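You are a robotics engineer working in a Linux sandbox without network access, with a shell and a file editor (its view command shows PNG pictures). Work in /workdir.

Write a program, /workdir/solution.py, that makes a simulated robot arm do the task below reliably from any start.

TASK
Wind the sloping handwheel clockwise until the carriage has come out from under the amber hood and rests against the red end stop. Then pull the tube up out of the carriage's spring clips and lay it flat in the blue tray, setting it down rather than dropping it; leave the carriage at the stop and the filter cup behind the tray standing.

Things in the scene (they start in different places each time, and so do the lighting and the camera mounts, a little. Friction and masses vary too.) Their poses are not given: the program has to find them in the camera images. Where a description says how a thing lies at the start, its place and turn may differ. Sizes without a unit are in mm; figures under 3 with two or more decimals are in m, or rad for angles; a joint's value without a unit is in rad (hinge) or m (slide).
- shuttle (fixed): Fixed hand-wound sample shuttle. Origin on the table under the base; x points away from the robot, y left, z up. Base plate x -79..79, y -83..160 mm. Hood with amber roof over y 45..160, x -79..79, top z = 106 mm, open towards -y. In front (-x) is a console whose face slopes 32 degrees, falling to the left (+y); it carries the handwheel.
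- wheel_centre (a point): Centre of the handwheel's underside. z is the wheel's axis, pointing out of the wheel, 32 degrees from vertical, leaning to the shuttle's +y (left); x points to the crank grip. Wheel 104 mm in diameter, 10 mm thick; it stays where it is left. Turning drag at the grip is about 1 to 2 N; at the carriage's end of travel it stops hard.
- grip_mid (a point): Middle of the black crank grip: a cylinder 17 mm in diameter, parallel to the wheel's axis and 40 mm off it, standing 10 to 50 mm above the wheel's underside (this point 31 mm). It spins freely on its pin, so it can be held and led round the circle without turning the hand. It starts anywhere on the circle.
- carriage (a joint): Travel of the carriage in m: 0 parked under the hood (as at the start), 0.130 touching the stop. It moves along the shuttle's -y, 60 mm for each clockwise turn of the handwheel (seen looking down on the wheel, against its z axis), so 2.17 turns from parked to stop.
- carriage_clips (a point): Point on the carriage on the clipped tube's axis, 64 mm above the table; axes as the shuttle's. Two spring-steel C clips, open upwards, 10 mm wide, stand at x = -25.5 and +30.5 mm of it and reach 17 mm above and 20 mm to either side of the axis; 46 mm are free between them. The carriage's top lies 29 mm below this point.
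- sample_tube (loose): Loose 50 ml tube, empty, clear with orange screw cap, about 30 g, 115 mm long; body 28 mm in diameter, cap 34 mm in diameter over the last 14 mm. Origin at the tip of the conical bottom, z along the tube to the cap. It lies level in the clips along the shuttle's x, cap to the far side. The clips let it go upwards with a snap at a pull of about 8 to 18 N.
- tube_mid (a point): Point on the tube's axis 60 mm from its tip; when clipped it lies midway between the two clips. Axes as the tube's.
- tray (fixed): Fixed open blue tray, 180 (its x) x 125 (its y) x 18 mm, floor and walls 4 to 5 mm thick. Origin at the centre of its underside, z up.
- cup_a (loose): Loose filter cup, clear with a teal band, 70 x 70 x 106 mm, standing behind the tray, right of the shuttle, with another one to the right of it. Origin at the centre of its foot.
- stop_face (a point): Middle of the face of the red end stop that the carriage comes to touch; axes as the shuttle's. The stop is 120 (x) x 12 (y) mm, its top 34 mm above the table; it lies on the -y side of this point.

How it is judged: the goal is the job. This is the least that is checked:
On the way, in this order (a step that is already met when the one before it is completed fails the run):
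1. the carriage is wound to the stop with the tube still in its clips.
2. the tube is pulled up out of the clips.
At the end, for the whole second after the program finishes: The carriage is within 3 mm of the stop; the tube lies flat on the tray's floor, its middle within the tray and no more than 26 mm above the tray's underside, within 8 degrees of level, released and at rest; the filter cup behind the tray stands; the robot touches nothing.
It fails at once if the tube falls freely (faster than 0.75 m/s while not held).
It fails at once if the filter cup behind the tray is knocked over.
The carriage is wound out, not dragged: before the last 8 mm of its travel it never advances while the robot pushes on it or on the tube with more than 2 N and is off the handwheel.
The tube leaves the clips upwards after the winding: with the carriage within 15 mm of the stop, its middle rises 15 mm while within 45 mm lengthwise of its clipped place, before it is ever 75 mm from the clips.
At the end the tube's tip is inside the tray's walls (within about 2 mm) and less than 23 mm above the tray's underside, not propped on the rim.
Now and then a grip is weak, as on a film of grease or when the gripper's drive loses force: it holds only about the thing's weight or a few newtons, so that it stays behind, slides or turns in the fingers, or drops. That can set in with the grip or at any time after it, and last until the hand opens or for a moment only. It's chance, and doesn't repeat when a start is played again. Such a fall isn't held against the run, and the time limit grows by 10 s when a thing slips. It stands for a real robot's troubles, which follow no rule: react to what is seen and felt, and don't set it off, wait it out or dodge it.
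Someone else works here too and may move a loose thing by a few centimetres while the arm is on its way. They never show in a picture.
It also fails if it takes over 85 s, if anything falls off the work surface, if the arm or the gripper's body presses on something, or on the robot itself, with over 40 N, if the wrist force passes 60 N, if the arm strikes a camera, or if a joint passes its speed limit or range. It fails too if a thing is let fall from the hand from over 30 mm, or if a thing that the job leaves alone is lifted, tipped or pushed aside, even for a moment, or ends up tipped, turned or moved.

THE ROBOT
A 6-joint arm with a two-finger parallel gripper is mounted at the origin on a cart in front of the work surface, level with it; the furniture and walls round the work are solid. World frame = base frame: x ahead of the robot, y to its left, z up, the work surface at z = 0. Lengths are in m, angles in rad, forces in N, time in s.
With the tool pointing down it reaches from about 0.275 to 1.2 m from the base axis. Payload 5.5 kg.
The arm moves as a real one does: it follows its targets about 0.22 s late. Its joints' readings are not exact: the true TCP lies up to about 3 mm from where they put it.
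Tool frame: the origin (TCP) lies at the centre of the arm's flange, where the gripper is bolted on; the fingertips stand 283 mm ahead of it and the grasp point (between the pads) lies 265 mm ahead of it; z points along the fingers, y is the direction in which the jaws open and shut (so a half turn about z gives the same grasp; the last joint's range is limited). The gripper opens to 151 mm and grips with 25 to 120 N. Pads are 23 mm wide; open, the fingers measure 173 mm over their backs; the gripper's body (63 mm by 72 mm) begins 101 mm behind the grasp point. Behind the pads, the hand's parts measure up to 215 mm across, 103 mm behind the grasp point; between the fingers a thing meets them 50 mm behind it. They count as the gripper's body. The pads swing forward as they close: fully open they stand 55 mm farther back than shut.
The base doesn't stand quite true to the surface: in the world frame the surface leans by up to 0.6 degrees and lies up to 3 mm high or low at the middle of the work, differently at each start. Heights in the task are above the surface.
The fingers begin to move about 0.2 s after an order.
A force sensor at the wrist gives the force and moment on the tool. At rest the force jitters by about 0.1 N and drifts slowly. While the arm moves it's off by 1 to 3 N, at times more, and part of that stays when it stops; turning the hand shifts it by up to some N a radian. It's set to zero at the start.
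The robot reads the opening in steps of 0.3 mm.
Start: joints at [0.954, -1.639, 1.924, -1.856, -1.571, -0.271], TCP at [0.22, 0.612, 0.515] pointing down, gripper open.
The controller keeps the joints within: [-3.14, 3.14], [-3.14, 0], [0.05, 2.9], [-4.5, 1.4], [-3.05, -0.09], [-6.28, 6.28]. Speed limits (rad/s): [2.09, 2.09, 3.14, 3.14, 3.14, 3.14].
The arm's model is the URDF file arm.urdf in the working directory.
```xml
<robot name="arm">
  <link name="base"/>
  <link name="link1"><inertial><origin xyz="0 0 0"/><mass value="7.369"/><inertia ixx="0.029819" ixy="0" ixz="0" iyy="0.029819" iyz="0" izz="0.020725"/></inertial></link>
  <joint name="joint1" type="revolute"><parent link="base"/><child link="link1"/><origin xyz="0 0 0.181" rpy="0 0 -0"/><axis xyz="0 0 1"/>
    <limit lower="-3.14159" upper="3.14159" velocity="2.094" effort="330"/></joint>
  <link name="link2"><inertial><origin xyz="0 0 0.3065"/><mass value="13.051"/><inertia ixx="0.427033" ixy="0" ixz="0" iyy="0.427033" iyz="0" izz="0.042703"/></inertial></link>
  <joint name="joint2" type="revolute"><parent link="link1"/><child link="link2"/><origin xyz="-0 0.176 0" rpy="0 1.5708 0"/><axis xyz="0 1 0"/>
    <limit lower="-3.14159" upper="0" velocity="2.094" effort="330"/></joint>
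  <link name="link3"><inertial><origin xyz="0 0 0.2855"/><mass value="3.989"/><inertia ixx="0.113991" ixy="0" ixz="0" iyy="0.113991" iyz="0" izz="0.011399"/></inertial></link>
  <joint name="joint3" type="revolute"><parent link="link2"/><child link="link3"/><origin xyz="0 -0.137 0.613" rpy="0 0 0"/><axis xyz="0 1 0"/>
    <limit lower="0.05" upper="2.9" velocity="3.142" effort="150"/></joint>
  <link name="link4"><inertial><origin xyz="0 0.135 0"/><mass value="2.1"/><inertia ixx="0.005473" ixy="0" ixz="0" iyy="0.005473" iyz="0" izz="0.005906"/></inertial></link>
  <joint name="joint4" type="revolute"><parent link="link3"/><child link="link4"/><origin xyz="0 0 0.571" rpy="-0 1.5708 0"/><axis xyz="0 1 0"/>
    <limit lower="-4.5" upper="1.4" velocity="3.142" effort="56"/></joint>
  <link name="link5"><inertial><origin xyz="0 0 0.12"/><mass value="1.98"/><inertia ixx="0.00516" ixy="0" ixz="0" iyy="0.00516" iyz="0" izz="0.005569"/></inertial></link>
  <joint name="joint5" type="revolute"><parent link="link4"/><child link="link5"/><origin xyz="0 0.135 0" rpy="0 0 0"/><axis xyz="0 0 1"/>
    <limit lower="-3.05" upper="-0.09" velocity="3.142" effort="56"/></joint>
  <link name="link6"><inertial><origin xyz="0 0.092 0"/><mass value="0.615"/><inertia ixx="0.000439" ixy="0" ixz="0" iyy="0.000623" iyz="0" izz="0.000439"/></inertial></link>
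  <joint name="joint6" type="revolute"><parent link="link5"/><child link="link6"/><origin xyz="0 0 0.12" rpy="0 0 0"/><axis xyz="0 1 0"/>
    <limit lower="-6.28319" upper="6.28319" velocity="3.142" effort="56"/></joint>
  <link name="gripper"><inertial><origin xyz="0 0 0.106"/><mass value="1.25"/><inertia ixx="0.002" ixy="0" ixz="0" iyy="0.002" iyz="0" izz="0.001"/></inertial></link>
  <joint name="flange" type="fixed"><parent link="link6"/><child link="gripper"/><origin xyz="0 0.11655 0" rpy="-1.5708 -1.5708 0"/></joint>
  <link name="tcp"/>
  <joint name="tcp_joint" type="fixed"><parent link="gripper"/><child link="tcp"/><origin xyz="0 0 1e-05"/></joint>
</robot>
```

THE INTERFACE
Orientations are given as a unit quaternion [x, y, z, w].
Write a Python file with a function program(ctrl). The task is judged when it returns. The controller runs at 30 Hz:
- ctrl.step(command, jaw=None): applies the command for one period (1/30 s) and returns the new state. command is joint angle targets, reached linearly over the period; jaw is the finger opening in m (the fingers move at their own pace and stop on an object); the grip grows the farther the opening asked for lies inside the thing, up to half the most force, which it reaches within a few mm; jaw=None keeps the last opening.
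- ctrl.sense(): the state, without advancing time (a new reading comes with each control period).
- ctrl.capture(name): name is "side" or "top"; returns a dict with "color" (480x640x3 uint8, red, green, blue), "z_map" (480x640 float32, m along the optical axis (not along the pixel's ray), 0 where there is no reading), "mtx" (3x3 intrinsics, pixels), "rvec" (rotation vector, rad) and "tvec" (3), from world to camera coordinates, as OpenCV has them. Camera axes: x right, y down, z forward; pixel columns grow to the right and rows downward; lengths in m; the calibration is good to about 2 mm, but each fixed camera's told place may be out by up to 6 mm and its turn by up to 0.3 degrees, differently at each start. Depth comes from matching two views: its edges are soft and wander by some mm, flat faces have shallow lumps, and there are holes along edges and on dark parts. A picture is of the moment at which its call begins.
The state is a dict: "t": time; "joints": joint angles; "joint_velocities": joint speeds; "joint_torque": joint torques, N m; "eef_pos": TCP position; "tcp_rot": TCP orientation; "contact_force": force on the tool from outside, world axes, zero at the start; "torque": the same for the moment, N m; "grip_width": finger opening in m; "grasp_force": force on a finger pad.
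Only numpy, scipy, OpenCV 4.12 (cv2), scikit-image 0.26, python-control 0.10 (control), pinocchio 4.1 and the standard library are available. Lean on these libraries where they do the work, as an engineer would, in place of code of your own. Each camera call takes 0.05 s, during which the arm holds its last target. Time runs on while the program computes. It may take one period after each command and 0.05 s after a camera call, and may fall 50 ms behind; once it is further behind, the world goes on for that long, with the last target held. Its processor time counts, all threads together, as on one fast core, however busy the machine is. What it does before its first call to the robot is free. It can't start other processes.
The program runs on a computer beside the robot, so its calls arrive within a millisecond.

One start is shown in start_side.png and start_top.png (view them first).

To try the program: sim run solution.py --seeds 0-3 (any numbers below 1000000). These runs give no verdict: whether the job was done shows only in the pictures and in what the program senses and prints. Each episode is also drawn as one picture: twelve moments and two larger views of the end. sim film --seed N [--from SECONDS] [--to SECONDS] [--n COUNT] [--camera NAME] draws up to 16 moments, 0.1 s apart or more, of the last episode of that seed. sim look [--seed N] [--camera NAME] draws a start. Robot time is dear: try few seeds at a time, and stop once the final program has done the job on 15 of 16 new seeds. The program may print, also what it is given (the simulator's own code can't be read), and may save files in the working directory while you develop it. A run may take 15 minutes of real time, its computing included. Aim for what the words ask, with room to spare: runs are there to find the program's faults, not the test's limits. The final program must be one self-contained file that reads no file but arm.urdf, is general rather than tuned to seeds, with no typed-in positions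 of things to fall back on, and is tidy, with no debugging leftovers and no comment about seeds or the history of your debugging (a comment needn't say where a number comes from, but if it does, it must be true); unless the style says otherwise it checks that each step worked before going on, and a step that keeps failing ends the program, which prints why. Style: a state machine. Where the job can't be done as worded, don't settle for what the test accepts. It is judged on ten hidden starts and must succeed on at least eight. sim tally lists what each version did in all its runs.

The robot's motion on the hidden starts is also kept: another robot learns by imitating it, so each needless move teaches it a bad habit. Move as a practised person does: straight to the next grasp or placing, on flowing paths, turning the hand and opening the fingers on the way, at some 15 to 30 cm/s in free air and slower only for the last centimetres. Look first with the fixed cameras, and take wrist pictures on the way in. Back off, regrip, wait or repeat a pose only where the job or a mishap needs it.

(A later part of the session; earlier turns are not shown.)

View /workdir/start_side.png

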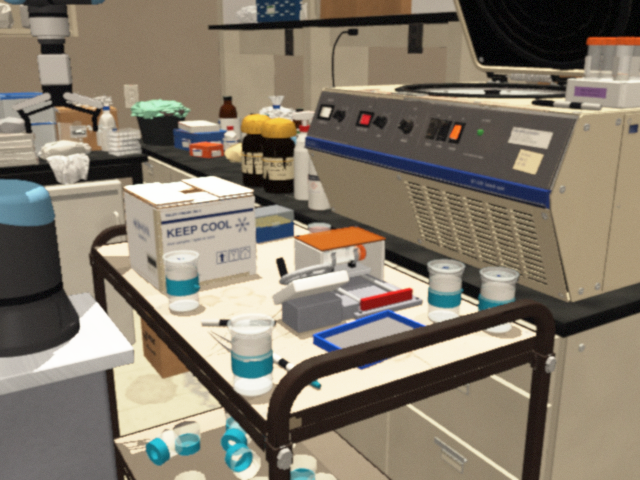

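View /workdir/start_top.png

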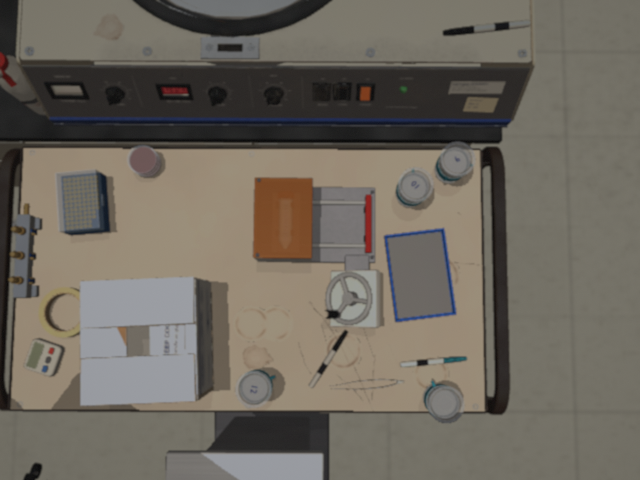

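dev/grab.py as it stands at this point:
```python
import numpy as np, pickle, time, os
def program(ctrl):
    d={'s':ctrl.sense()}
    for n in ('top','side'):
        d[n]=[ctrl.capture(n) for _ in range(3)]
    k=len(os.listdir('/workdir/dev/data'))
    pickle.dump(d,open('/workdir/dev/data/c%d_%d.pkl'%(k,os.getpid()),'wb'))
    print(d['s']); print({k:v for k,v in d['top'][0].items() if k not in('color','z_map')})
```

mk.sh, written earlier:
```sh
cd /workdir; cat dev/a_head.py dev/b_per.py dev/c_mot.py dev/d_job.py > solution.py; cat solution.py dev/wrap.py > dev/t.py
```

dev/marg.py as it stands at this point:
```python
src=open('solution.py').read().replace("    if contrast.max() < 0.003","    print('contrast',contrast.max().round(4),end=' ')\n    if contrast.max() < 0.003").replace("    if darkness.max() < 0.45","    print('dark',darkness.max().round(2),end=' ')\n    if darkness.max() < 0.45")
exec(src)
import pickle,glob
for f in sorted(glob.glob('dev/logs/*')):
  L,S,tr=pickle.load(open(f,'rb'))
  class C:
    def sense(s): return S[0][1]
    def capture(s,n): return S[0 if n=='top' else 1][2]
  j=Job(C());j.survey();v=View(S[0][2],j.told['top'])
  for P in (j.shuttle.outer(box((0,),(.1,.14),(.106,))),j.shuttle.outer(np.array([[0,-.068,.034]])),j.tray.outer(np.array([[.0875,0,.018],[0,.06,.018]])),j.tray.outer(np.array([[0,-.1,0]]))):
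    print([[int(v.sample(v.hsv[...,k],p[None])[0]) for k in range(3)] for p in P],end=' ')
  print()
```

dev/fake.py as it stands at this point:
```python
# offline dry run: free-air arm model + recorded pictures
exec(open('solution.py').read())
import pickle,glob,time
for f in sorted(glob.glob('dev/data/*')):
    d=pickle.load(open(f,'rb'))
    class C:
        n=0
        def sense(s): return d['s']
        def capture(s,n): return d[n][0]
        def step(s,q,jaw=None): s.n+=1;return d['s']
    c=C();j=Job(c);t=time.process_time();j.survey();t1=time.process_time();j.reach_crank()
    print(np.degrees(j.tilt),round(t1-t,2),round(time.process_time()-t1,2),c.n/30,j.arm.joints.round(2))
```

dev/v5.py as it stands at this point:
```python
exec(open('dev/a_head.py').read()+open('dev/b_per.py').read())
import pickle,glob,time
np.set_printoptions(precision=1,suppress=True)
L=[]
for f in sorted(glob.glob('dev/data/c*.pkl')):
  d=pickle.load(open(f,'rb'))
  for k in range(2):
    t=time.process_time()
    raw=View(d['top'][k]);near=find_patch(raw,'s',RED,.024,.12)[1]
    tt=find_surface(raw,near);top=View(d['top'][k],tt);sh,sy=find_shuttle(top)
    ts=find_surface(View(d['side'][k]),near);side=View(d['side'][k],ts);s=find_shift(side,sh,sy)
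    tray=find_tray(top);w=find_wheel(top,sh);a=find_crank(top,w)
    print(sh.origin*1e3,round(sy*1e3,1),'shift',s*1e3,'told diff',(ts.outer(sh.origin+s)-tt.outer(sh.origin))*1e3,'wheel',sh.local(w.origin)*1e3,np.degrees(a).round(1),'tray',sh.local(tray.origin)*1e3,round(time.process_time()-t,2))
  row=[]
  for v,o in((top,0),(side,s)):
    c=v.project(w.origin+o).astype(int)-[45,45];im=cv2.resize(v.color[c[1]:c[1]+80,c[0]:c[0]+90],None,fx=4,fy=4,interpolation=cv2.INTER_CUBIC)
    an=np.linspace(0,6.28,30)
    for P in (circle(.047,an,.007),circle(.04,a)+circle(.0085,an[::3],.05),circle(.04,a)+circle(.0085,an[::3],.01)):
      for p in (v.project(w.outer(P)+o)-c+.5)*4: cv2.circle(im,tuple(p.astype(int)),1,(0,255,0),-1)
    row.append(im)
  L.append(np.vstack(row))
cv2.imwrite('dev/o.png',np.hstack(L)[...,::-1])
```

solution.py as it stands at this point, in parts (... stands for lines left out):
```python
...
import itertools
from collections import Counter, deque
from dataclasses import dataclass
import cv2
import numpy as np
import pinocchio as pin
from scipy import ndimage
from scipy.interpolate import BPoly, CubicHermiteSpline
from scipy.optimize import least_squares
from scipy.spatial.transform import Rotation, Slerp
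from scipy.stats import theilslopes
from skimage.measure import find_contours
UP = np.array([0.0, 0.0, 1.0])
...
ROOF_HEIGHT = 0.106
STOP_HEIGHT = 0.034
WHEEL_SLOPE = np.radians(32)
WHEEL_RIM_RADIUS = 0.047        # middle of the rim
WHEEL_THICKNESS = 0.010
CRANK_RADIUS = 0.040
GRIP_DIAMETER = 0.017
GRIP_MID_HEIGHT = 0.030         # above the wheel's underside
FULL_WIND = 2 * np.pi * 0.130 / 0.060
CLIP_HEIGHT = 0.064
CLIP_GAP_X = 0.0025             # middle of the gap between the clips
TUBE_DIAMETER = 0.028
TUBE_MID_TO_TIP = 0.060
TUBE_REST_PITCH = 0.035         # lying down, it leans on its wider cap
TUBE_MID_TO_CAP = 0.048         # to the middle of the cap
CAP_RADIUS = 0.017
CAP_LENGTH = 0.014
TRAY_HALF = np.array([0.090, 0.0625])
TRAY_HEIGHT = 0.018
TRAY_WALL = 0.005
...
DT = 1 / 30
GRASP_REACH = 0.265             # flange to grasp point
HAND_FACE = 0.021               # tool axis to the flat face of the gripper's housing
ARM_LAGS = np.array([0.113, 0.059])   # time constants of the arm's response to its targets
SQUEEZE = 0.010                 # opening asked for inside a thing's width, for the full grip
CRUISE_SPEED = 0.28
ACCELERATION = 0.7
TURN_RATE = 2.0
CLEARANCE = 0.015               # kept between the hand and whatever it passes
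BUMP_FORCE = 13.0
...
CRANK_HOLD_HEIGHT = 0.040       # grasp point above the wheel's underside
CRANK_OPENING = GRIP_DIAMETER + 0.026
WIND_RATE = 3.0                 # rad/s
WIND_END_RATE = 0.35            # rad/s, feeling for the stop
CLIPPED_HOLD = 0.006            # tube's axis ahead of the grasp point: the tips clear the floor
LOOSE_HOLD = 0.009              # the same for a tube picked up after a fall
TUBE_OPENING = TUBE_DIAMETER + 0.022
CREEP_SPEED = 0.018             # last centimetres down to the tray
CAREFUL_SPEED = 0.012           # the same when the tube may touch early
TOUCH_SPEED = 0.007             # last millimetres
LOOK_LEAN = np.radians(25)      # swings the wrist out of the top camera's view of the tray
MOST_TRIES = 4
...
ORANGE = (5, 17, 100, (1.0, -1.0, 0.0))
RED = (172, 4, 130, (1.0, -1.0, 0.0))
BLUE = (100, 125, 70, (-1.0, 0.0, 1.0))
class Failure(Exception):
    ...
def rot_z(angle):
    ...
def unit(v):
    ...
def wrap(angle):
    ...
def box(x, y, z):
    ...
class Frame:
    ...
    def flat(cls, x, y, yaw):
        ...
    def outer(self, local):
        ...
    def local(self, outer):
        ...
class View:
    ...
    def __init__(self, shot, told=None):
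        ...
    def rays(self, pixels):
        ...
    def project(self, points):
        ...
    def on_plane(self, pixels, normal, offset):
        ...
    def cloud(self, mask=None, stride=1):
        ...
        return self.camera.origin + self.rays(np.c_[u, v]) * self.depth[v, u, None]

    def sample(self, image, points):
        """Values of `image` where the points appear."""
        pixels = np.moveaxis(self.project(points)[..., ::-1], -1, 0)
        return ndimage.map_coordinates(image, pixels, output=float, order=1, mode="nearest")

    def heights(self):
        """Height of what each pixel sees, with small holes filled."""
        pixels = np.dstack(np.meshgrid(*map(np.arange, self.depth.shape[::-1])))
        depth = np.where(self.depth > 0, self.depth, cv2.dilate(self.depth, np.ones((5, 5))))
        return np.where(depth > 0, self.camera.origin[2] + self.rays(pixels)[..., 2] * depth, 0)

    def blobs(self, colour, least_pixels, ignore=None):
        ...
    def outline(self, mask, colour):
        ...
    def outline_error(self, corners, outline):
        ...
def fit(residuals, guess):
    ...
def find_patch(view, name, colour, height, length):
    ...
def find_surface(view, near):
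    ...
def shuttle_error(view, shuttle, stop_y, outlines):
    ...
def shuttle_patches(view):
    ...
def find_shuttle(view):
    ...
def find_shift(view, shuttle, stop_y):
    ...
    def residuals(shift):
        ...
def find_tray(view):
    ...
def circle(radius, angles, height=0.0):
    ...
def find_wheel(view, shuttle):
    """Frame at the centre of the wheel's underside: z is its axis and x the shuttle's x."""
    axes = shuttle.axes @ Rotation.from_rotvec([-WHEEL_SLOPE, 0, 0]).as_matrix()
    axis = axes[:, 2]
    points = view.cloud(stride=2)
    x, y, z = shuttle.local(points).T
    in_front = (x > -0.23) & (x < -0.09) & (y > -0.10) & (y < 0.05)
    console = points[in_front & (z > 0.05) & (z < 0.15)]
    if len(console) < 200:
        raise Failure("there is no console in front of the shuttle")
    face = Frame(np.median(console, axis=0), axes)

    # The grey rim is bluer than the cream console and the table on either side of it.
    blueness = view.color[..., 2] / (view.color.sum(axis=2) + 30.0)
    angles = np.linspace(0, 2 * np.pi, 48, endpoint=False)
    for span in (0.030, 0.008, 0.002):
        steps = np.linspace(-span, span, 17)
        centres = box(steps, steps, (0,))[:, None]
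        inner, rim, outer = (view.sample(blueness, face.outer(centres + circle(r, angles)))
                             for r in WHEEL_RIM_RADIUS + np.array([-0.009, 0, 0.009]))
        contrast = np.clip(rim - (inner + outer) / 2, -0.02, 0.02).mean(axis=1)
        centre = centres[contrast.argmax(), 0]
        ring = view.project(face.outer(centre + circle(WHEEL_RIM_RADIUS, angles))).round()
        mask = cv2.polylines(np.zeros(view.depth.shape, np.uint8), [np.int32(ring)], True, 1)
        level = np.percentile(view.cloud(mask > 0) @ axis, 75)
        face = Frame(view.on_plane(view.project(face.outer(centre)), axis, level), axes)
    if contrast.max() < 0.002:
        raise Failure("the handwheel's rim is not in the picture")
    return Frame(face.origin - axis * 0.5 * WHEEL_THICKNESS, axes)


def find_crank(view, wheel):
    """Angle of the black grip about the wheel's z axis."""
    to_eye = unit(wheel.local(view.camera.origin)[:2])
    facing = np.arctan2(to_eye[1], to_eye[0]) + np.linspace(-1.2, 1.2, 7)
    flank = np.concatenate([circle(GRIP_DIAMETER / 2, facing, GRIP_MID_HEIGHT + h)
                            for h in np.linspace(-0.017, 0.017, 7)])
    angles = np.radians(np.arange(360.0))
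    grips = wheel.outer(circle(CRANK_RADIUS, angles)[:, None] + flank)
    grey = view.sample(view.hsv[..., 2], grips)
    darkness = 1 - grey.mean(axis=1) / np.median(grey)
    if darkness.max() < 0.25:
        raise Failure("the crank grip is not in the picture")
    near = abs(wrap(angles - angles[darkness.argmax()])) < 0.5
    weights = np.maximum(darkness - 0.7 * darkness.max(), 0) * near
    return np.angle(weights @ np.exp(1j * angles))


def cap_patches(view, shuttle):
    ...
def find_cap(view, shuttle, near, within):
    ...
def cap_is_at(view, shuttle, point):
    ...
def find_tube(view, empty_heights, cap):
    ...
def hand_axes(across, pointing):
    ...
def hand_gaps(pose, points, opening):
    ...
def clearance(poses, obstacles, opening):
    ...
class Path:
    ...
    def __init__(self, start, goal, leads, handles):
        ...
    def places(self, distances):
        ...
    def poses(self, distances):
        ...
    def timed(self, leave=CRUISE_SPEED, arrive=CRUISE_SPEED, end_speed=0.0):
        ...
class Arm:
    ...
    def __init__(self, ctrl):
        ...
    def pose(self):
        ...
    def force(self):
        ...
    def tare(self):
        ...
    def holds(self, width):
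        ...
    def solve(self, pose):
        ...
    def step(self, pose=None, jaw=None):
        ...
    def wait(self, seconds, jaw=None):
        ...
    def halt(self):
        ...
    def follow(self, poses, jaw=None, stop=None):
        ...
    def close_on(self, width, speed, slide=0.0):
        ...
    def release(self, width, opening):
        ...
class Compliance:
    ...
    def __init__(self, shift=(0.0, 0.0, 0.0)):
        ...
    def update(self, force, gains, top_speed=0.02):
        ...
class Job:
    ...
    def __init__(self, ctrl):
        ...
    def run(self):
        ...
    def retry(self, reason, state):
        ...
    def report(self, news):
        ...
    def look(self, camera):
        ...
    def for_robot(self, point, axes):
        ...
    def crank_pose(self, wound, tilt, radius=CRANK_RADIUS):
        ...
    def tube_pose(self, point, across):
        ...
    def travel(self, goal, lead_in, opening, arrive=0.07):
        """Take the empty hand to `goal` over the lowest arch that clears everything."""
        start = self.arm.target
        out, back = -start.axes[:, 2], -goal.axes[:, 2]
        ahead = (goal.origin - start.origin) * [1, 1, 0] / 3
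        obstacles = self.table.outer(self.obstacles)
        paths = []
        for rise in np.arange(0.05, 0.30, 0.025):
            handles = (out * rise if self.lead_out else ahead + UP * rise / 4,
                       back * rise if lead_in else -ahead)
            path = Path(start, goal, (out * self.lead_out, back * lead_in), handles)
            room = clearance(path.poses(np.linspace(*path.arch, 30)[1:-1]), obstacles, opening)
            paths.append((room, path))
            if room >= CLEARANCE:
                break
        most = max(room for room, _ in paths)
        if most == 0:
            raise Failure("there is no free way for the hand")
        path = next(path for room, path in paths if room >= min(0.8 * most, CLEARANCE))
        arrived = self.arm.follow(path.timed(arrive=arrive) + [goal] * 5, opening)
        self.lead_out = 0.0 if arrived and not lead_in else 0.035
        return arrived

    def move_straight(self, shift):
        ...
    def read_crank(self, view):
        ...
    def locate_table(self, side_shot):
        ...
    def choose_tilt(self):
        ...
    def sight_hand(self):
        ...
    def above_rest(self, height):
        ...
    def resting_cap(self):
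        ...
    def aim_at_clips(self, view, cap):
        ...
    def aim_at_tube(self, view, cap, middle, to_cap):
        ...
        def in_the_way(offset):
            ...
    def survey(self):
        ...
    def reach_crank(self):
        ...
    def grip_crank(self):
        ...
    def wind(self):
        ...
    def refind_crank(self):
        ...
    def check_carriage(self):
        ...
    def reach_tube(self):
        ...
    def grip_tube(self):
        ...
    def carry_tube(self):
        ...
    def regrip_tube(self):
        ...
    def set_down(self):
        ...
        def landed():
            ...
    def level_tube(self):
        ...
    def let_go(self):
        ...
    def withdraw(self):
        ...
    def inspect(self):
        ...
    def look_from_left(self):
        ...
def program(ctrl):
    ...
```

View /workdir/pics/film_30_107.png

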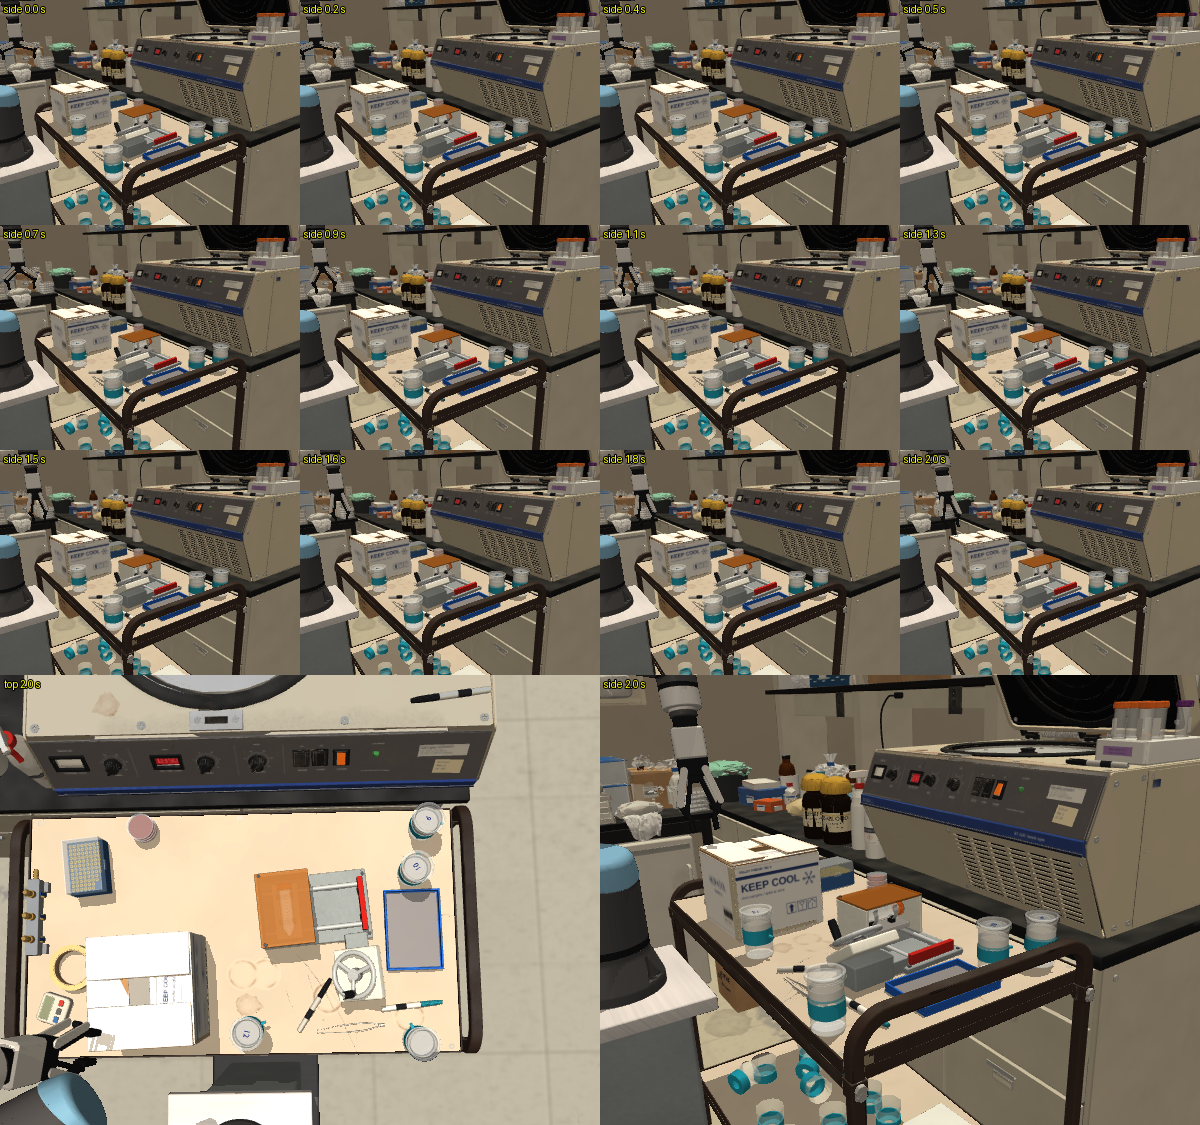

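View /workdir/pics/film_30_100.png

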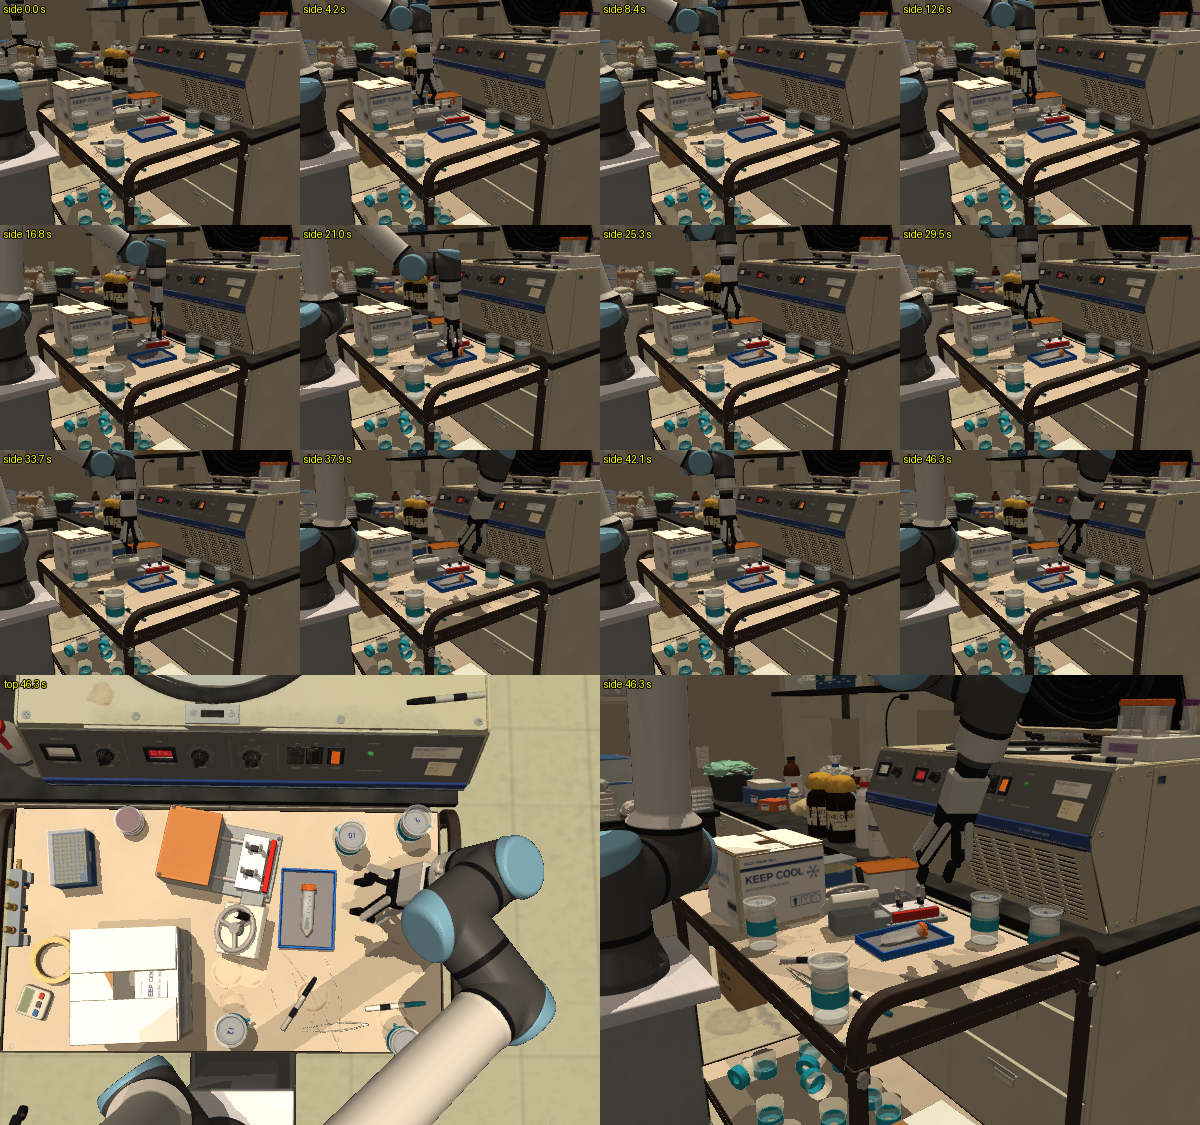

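```bash
cd /workdir; (cat dev/t.py; echo; echo "MOST_TRIES=1") > dev/tE.py; sim run dev/tE.py --seeds 100; sim run dev/grab.py --seeds 107 | head -1;  sim run dev/grab.py --seeds 104-105 | grep seed; ls dev/data
cat > dev/elb.py <<'E'
exec(open('solution.py').read())
import pickle,glob
np.set_printoptions(precision=3,suppress=True)
import matplotlib; matplotlib.use('Agg'); import matplotlib.pyplot as plt
m=pin.buildModelFromUrdf('arm.urdf');D=m.createData()
def elbow(q):
    pin.forwardKinematics(m,D,q);return D.oMi[2].act(np.array([0,0,.613]))
fig,a=plt.subplots(1,2,figsize=(18,9))
for f in sorted(glob.glob('dev/logs/*')):
    L=pickle.load(open(f,'rb'))[0];E=np.array([elbow(l['joints']) for l in L]);a[0].plot(E[:,0],E[:,1],lw=.7)
for f in sorted(glob.glob('dev/data/*')):
    d=pickle.load(open(f,'rb'));Q=[]
    class C:
        def sense(s): return d['s']
        def capture(s,n): return d[n][0]
        def step(s,q,jaw=None): Q.append(q);return d['s']
    j=Job(C());j.survey();j.reach_crank();n=len(Q)
    for w in np.arange(0,6.3,.1): j.arm.step(j.crank_pose(w,j.tilt))
    E=np.array([elbow(q) for q in Q]);print(f,j.wheel.origin,E[:n,0].min().round(3),E[n:,0].min().round(3),E[45],np.min(Q,0)[1])
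    a[1].plot(E[:,0],E[:,1],label=f)
    if 'c6' in f: a[0].plot(*E[:,:2].T,'k');a[0].plot(*E[[40,43,46],:2].T,'rx')
for x in a:x.set_aspect(1);x.grid()
a[1].legend();plt.tight_layout();plt.savefig('dev/o.png',dpi=90)
E
python3 dev/elb.py
```

View /workdir/dev/o.png

```text
seed 100: ran (25.08 s, 0.7 s of it while the program computed)
  peaks (forces smoothed over 0.04 s; joint_speed as a share of its limit): {'wrist_N': 15.78, 'joint_speed': 0.57}
  printed:
    key 6546 tilt 8.0 wheel [-162.7  -42.1   85.6] side-top [  5.5  20.4 -10.7] z [-1.7, -12.4]
    slide [0. 0. 0.]
    corr [ 8.4  0.  -0. ] left -0.2
    tube give [ 0.  -0.   0.2] w 0.024458999999999998 to_mid 1.4 y 30.4
    touch 0.7
    STOPPED the carriage has left the stop, 1 times
    survey 0.0/0N | reach_crank 4.2/2N | grip_crank 5.6/17N | wind 14.3/15N | check_carriage 14.3/0N | reach_tube 16.6/2N | grip_tube 18.1/8N | carry_tube 19.4/11N | set_down 21.5/10N | let_go 21.9/12N | withdraw 23.2/4N | weak []
seed 100 drawn, picture: /workdir/pics/film_31_100.png
1 run
seed 107: ran (1.6 s)
seed 104: ran (1.6 s)
seed 105: ran (1.6 s)
c0_930.pkl
c1_931.pkl
c2_932.pkl
c3_929.pkl
c4_964.pkl
c5_967.pkl
c6_2599.pkl
c7_2613.pkl
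c8_2615.pkl
dev/data/c0_930.pkl [ 0.504 -0.089  0.086] -0.22 -0.095 [-0.206  0.102  0.776] -1.8191150648817151
dev/data/c1_931.pkl [ 0.493 -0.228  0.086] -0.286 -0.063 [-0.282  0.064  0.749] -1.9999126101050313
dev/data/c2_932.pkl [ 0.493 -0.056  0.085] -0.247 -0.157 [-0.247  0.089  0.762] -1.9102768962400631
dev/data/c3_929.pkl [ 0.468 -0.055  0.085] -0.295 -0.152 [-0.294  0.087  0.74 ] -2.026137463281855
dev/data/c4_964.pkl [ 0.497 -0.159  0.086] -0.24 -0.062 [-0.235  0.09   0.767] -1.8693330565224218
dev/data/c5_967.pkl [ 0.486 -0.078  0.085] -0.247 -0.132 [-0.245  0.085  0.764] -1.8917041432558583
dev/data/c6_2599.pkl [ 0.407 -0.259  0.086] -0.363 -0.129 [-0.325  0.037  0.728] -2.218126493580537
dev/data/c7_2613.pkl [ 0.475 -0.188  0.087] -0.244 -0.076 [-0.241  0.088  0.765] -1.8802553699748459
dev/data/c8_2615.pkl [ 0.463 -0.12   0.086] -0.238 -0.147 [-0.236  0.083  0.768] -1.8830861079112378
```

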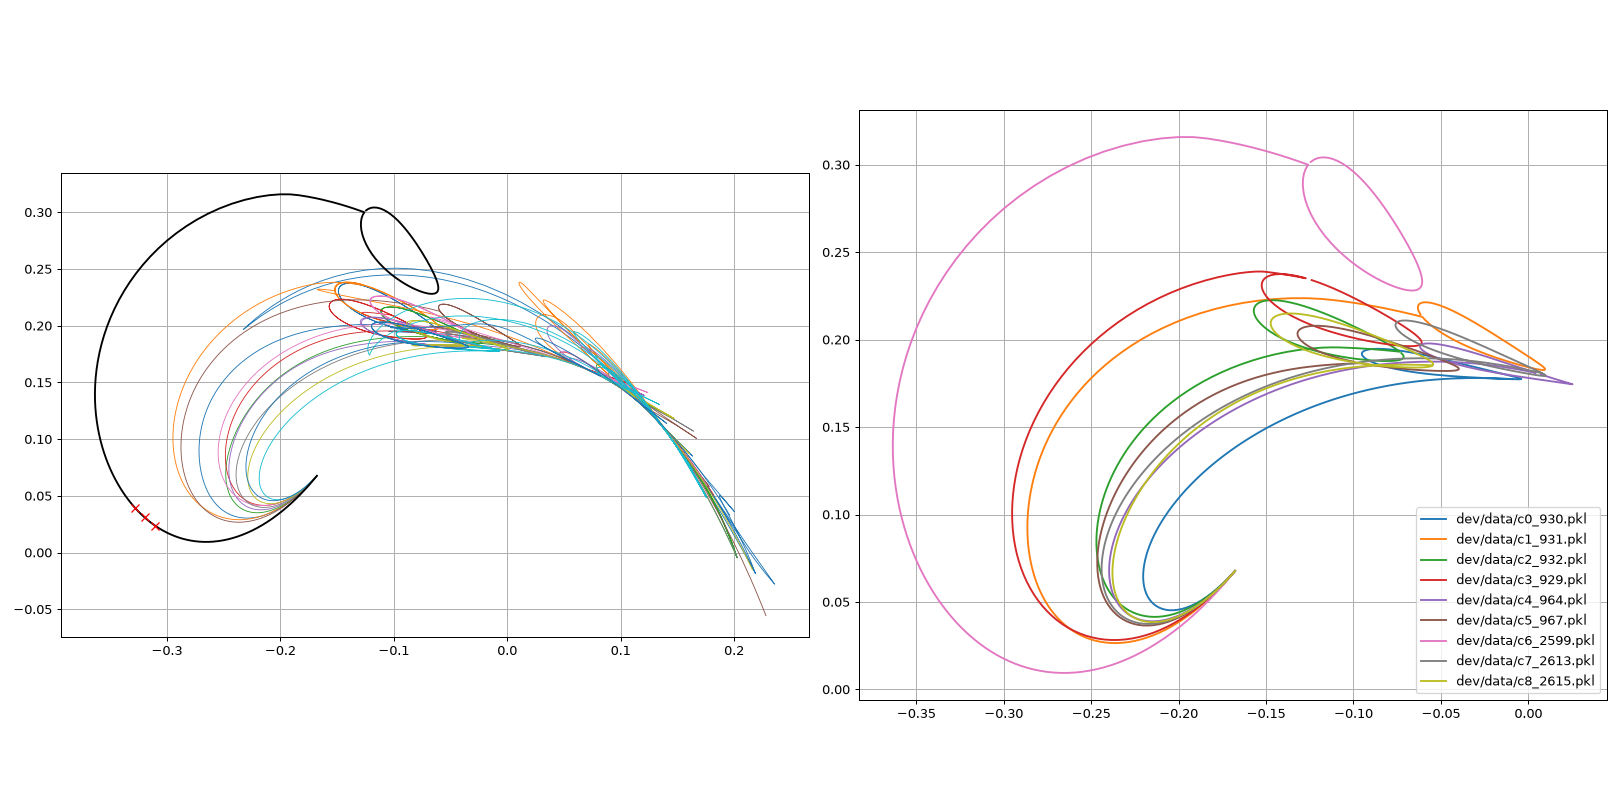

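```bash
cd /workdir; cat > dev/all.py <<'E'
import pickle,glob
def starts():
    for f in sorted(glob.glob('dev/logs/*')):
        S=pickle.load(open(f,'rb'))[1];yield f[-8:-4],S[0][1],S[0][2],S[1][2],S
    for f in sorted(glob.glob('dev/data/c[678]*')):
        d=pickle.load(open(f,'rb'));yield f[9:11],d['s'],d['top'][0],d['side'][0],[]
def job(st,top,side,Q=None):
    class C:
        def sense(s): return st
        def capture(s,n): return top if n=='top' else side
        def step(s,q,jaw=None): Q.append(q);return st
    j=Job(C());j.survey();return j
E
cat > dev/v7.py <<'E'
exec(open('solution.py').read()+open('dev/all.py').read())
import matplotlib; matplotlib.use('Agg'); import matplotlib.pyplot as plt
fig,A=plt.subplots(4,7,figsize=(24,14));A=np.r_[A[:2].T,A[2:].T]
for i,(k,st,top,side,S) in enumerate(starts()):
    j=job(st,top,side);w=j.wheel;v=View(top,j.told['top']);an=np.linspace(0,6.28,40);a=j.crank_start
    print(k,(j.shuttle.local(w.origin)*1e3).round(1))
    for ax,im in zip(A[i],(v.color,v.color[...,2]/(v.color.sum(2)+30.))):
        c=v.project(w.origin).astype(int);m=im[c[1]-35:c[1]+35,c[0]-35:c[0]+35]
        ax.imshow(m,extent=(c[0]-35.5,c[0]+34.5,c[1]+34.5,c[1]-35.5));ax.set_title(k)
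    for P in (circle(.052,an,.005),circle(.04,a)+circle(.0085,an,.05),circle(.04,a)+circle(.0085,an,.01)): A[i][0].plot(*v.project(w.outer(P)).T,'g',lw=.7)
plt.tight_layout();plt.savefig('dev/o.png',dpi=80)
E
python3 dev/v7.py
```

View /workdir/dev/o.png

```text
6181 [-154.   -27.6   85.9]
6271 [-156.4  -27.4   85.3]
6306 [-154.4  -27.6   87.2]
6384 [-153.3  -27.8   84.8]
6442 [-156.8  -27.3   84.6]
6488 [-156.7  -28.4   86.5]
6546 [-162.7  -42.1   85.6]
6553 [-155.6  -27.    85.6]
6554 [-153.6  -29.3   87.8]
6624 [-156.3  -26.8   86.3]
6720 [-154.5  -27.7   87.6]
c6 [-153.7  -26.6   86. ]
c7 [-151.4  -27.2   86.7]
c8 [-162.7  -41.2   85.7]
```

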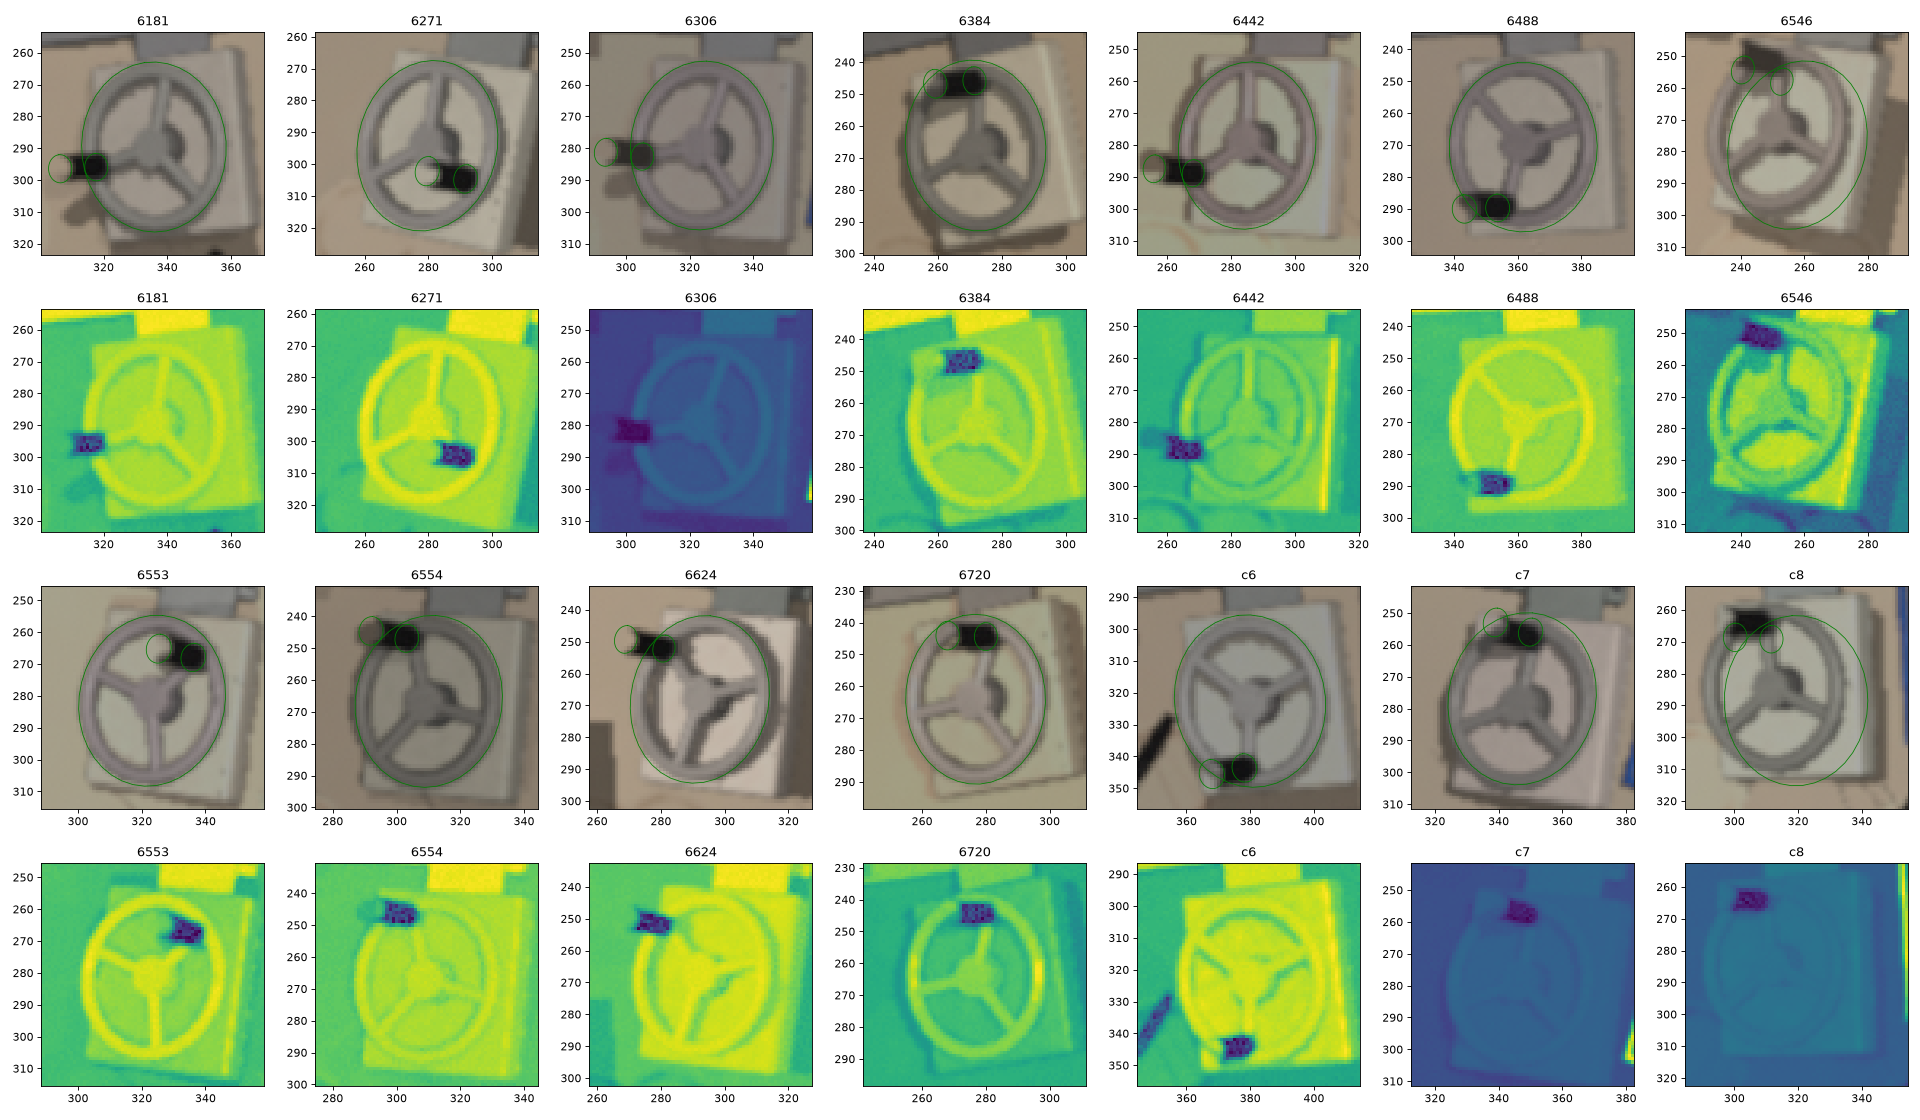

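```bash
cd /workdir; python3 - <<'E'
exec(open('dev/ed.py').read())
between('dev/b_per.py','    # The grey rim is bluer','def find_crank','''    angles = np.linspace(0, 2 * np.pi, 60, endpoint=False)

    def rings(image, plane, centres, offsets):
        return [view.sample(image, plane.outer(centres[:, None] + circle(r, angles)))
                for r in WHEEL_RIM_RADIUS + np.array(offsets)]

    def grid(span, count):
        return box(*[np.linspace(-span, span, count)] * 2, (0,))

    # Roughly by depth: the rim stands above the console's face, seen between the spokes.
    levels = view.heights(axis)
    for span in (0.030, 0.006):
        centres = grid(span, 21)
        inside, rim = rings(levels, face, centres, (-0.015, 0))
        relief = np.clip(rim - inside, -0.015, 0.015).mean(axis=1)
        best = relief.argmax()
        pixel = view.project(face.outer(centres[best]))
        face = Frame(view.on_plane(pixel, axis, np.percentile(rim[best], 75)), axes)
    if relief[best] < 0.002:
        raise Failure("the handwheel's rim is not in the picture")

    # Finely by the colour edges along both sides of the rim.
    smooth = cv2.GaussianBlur(view.color.astype(np.float32), (0, 0), 0.6)
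    slopes = np.concatenate([cv2.Sobel(smooth, -1, 1, 0), cv2.Sobel(smooth, -1, 0, 1)], axis=2)
    edges = np.sqrt(np.linalg.norm(slopes, axis=2))
    centres = grid(0.005, 21)
    inner, middle, outer = rings(edges, face, centres, (-0.005, 0, 0.005))
    centre = centres[(inner + outer - middle).mean(axis=1).argmax()]
    return Frame(face.outer(centre - UP * WHEEL_THICKNESS / 2), axes)


''')
sub('dev/b_per.py',[('''    def heights(self):
        """Height of what each pixel sees, with small holes filled."""''','''    def heights(self, up=UP):
        """Height along `up` of what each pixel sees, with small holes filled."""'''),
("self.camera.origin[2] + self.rays(pixels)[..., 2] * depth, 0)","self.camera.origin @ up + self.rays(pixels) @ up * depth, 0)")])
sub('dev/d_job.py',[('''        ahead = (goal.origin - start.origin) * [1, 1, 0] / 3
''','''        ahead = (goal.origin - start.origin) * [1, 1, 0] / 3
        # From free air the hand sets off round the base: cutting close past it would fold the
        # elbow backwards, into furniture that neither camera sees.
        first, last = (complex(*pose.origin[:2]) for pose in (start, goal))
        swing = first * np.log(last / first) / 3
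'''),("else ahead + UP * rise / 4,","else np.array([swing.real, swing.imag, rise / 4]),")])
E
sh dev/mk.sh; sed -i 's/v.color\[...,2\]\/(v.color.sum(2)+30.)/np.clip(v.heights(w.axes[:,2])-w.origin@w.axes[:,2],-.015,.02)/' dev/v7.py; sed -i "s/^exec(open('solution.py').read()/exec(open('solution.py').read().replace('    return Frame(face.outer(centre -','    print(relief[best].round(4),centre[:2]*1e3,end=\" \");return Frame(face.outer(centre -')/" dev/v7.py; python3 dev/v7.py; python3 dev/elb.py >dev/elb.txt; cat dev/elb.txt; python3 dev/v7.py >/dev/null
```

View /workdir/dev/o.png

```text
0.0129 [ 0. -3.] 6181 [-152.2  -28.9   87.2]
0.009 [ 0.5 -5. ] 6271 [-154.7  -33.5   89. ]
0.0118 [ 3. -1.] 6306 [-152.5  -28.    87.2]
0.0121 [ 1. -3.] 6384 [-155.6  -29.9   86.7]
0.012 [-1.5 -3. ] 6442 [-154.9  -29.3   85.8]
0.0104 [0.5 0. ] 6488 [-154.3  -30.    85.4]
0.0098 [2.5 1.5] dev/data/c0_930.pkl [ 0.505 -0.088  0.085] -0.168 -0.093 [-0.139  0.129  0.79 ] -1.769554330476919
dev/data/c1_931.pkl [ 0.496 -0.229  0.085] -0.196 -0.059 [-0.176  0.111  0.784] -1.9083210888795188
dev/data/c2_932.pkl [ 0.491 -0.058  0.087] -0.181 -0.16 [-0.178  0.113  0.783] -1.9177577036337132
dev/data/c3_929.pkl [ 0.469 -0.062  0.089] -0.21 -0.152 [-0.204  0.11   0.775] -1.9334046755437702
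dev/data/c4_964.pkl [ 0.499 -0.159  0.086] -0.168 -0.06 [-0.14   0.129  0.79 ] -1.74477484134239
dev/data/c5_967.pkl [ 0.488 -0.08   0.086] -0.175 -0.125 [-0.172  0.112  0.785] -1.8217017221635199
dev/data/c6_2599.pkl [ 0.409 -0.26   0.085] -0.271 -0.125 [-0.198  0.102  0.779] -2.1339472644682695
dev/data/c7_2613.pkl [ 0.471 -0.189  0.086] -0.168 -0.079 [-0.144  0.127  0.789] -1.8040795815475192
dev/data/c8_2615.pkl [ 0.471 -0.106  0.086] -0.168 -0.143 [-0.152  0.121  0.788] -1.8633697228435382
Traceback (most recent call last):
  File "/workdir/dev/v7.py", line 5, in <module>
    j=job(st,top,side);w=j.wheel;v=View(top,j.told['top']);an=np.linspace(0,6.28,40);a=j.crank_start
  File "<string>", line 1007, in job
  File "<string>", line 768, in survey
  File "<string>", line 692, in choose_tilt
Failure: there is no room for the hand to wind the wheel
Traceback (most recent call last):
  File "/workdir/dev/v7.py", line 5, in <module>
    j=job(st,top,side);w=j.wheel;v=View(top,j.told['top']);an=np.linspace(0,6.28,40);a=j.crank_start
  File "<string>", line 1007, in job
  File "<string>", line 768, in survey
  File "<string>", line 692, in choose_tilt
Failure: there is no room for the hand to wind the wheel
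```

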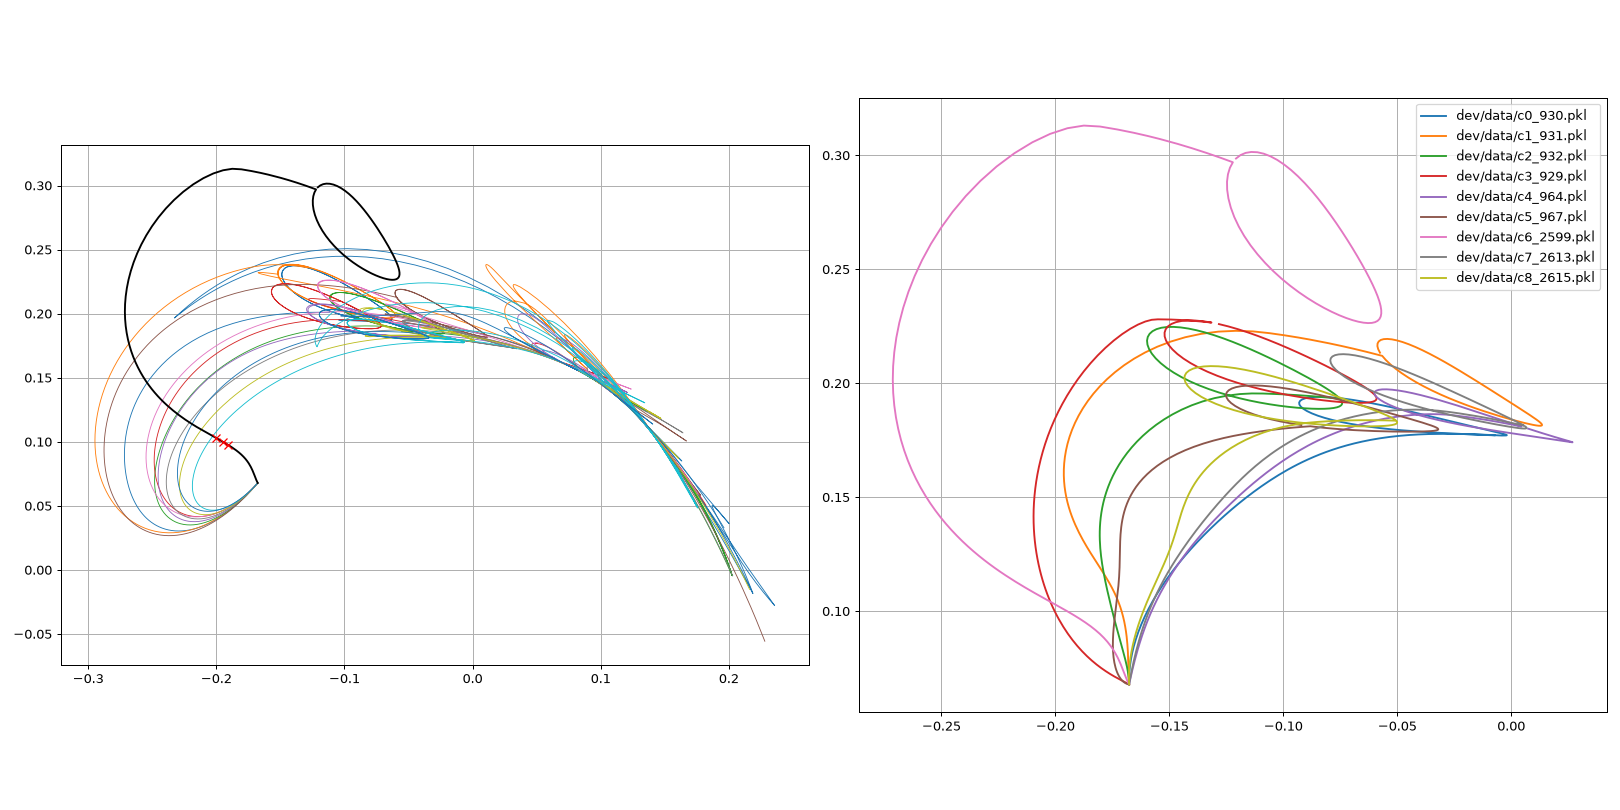

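```bash
cd /workdir; cat > dev/v8.py <<'E'
src=open('solution.py').read()
exec(src+open('dev/all.py').read())
np.set_printoptions(precision=1,suppress=True,linewidth=200)
ct=Job.choose_tilt;Job.choose_tilt=lambda s:0
ang=np.linspace(0,2*np.pi,60,endpoint=False);res={}
for k,st,top,side,S in starts():
    j=job(st,top,side);v=View(top,j.told['top']);w=Frame(j.shuttle.outer([-.155,-.0275,.086]),j.wheel.axes)
    C=box(*[np.linspace(-.008,.008,33)]*2,(0.005,))
    def rg(im,r): return v.sample(im,w.outer(C[:,None]+circle(r,ang)))
    sm=cv2.GaussianBlur(v.color.astype(np.float32),(0,0),.6);lg=np.log(sm+5);H=v.heights(w.axes[:,2])
    g=lg.mean(2);ch=lg-g[...,None]
    def ridge(im,d=.009): return np.minimum(rg(im,.047-d),rg(im,.047+d))-rg(im,.047)
    def step(im,r,d=.0025): return np.stack([rg(im[...,c],r-d)-rg(im[...,c],r+d) for c in range(3)],-1)
    cw=ch*5+g[...,None]
    sc={'depth':np.clip(rg(H,.047)-rg(H,.032),-.015,.015).mean(1),
        'depth2':np.clip(rg(H,.045)-rg(H,.034),-.015,.015).mean(1)+.5*np.clip(rg(H,.047)-rg(H,.058),-.01,.01).mean(1),
        'steps':sum(np.minimum(np.linalg.norm(step(cw,r),axis=-1),.25).mean(1) for r in(.042,.052)),
        'steps-':sum(s*np.minimum(np.linalg.norm(step(cw,r),axis=-1),.25).mean(1) for r,s in((.042,1),(.052,1),(.047,-1))),
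        'inner':np.clip(-step(lg,.042,.003).mean(-1)*-1,-.12,.12).mean(1),
        'chroma':sum(np.linalg.norm(np.clip(step(ch,r,.003),-.03,.03).mean(1),axis=-1) for r in(.042,.052))}
    for n,s in sc.items(): res.setdefault(n,[]).append(C[s.argmax(),:2]*1e3)
    if k=='6546':
        j.wheel=w;tall=j.table.outer(j.obstacles[j.obstacles[:,2]>.126])
        print(j.wheel.origin*1e3,[round(1e3*clearance([j.crank_pose(a,t) for a in np.radians(np.arange(0,360,30))],tall,CRANK_OPENING)) for t in np.radians([16,12,8,4,0,-4,-8])])
for n,r in res.items(): r=np.array(r);print(n,r.mean(0),r.std(0));print(r.T)
E
python3 dev/v8.py
```

```text
[497.2 -41.5  86. ] [0, 0, 6, 10, 14, 16, 18]
depth [ 0.4 -0.5] [1.3 1.3]
[[ 3.  -0.5 -0.5 -1.5  1.5 -0.5 -1.   2.   1.  -0.5 -0.5  0.5  1.   1.5]
 [ 1.  -2.   0.5  0.   1.  -2.  -0.5  2.  -2.  -1.5 -1.  -1.   0.5 -1.5]]
depth2 [0.4 0.1] [1.2 1.7]
[[ 1.   0.5  1.5 -2.   1.   1.  -1.   2.   1.  -1.5 -0.5  2.   0.   0.5]
 [ 2.  -2.  -1.   2.5  0.5 -2.  -0.5  3.  -2.  -1.   0.   0.   2.5 -0.5]]
steps [ 0.6 -1.6] [1.5 2.3]
[[ 3.  -1.5  1.  -0.5 -0.5  0.   1.   2.   1.   0.  -1.   4.  -0.5  0.5]
 [-1.5  0.5 -2.5 -2.  -2.5 -2.   1.5  0.5 -3.5 -8.  -1.   0.  -2.   0.5]]
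steps- [ 0.5 -1.3] [0.9 2. ]
[[ 2.5 -1.   1.   0.  -0.5  0.   1.   0.5  0.  -0.5  1.   2.   0.   0.5]
 [-1.5 -0.5 -1.  -2.  -0.5 -1.5  0.5  0.  -2.  -8.   0.  -1.  -1.   0. ]]
inner [-2.4 -1.9] [3.1 5.8]
[[-8.  -2.  -8.  -4.5  3.5  1.5 -3.5 -2.5 -0.5  0.   0.  -4.  -3.5 -2.5]
 [-1.  -8.   0.5  5.5  6.   0.  -8.  -6.5  6.  -8.  -8.  -6.   7.  -5.5]]
chroma [-0.5 -0.5] [0.8 0.7]
[[ 0.  -1.  -0.5 -2.   0.   0.5 -0.5 -1.  -0.5  0.  -0.5  1.  -1.5 -1. ]
 [-0.5 -2.  -0.5 -1.   0.  -0.5 -1.  -0.5 -1.  -1.5  0.   0.5  0.5  0. ]]
```

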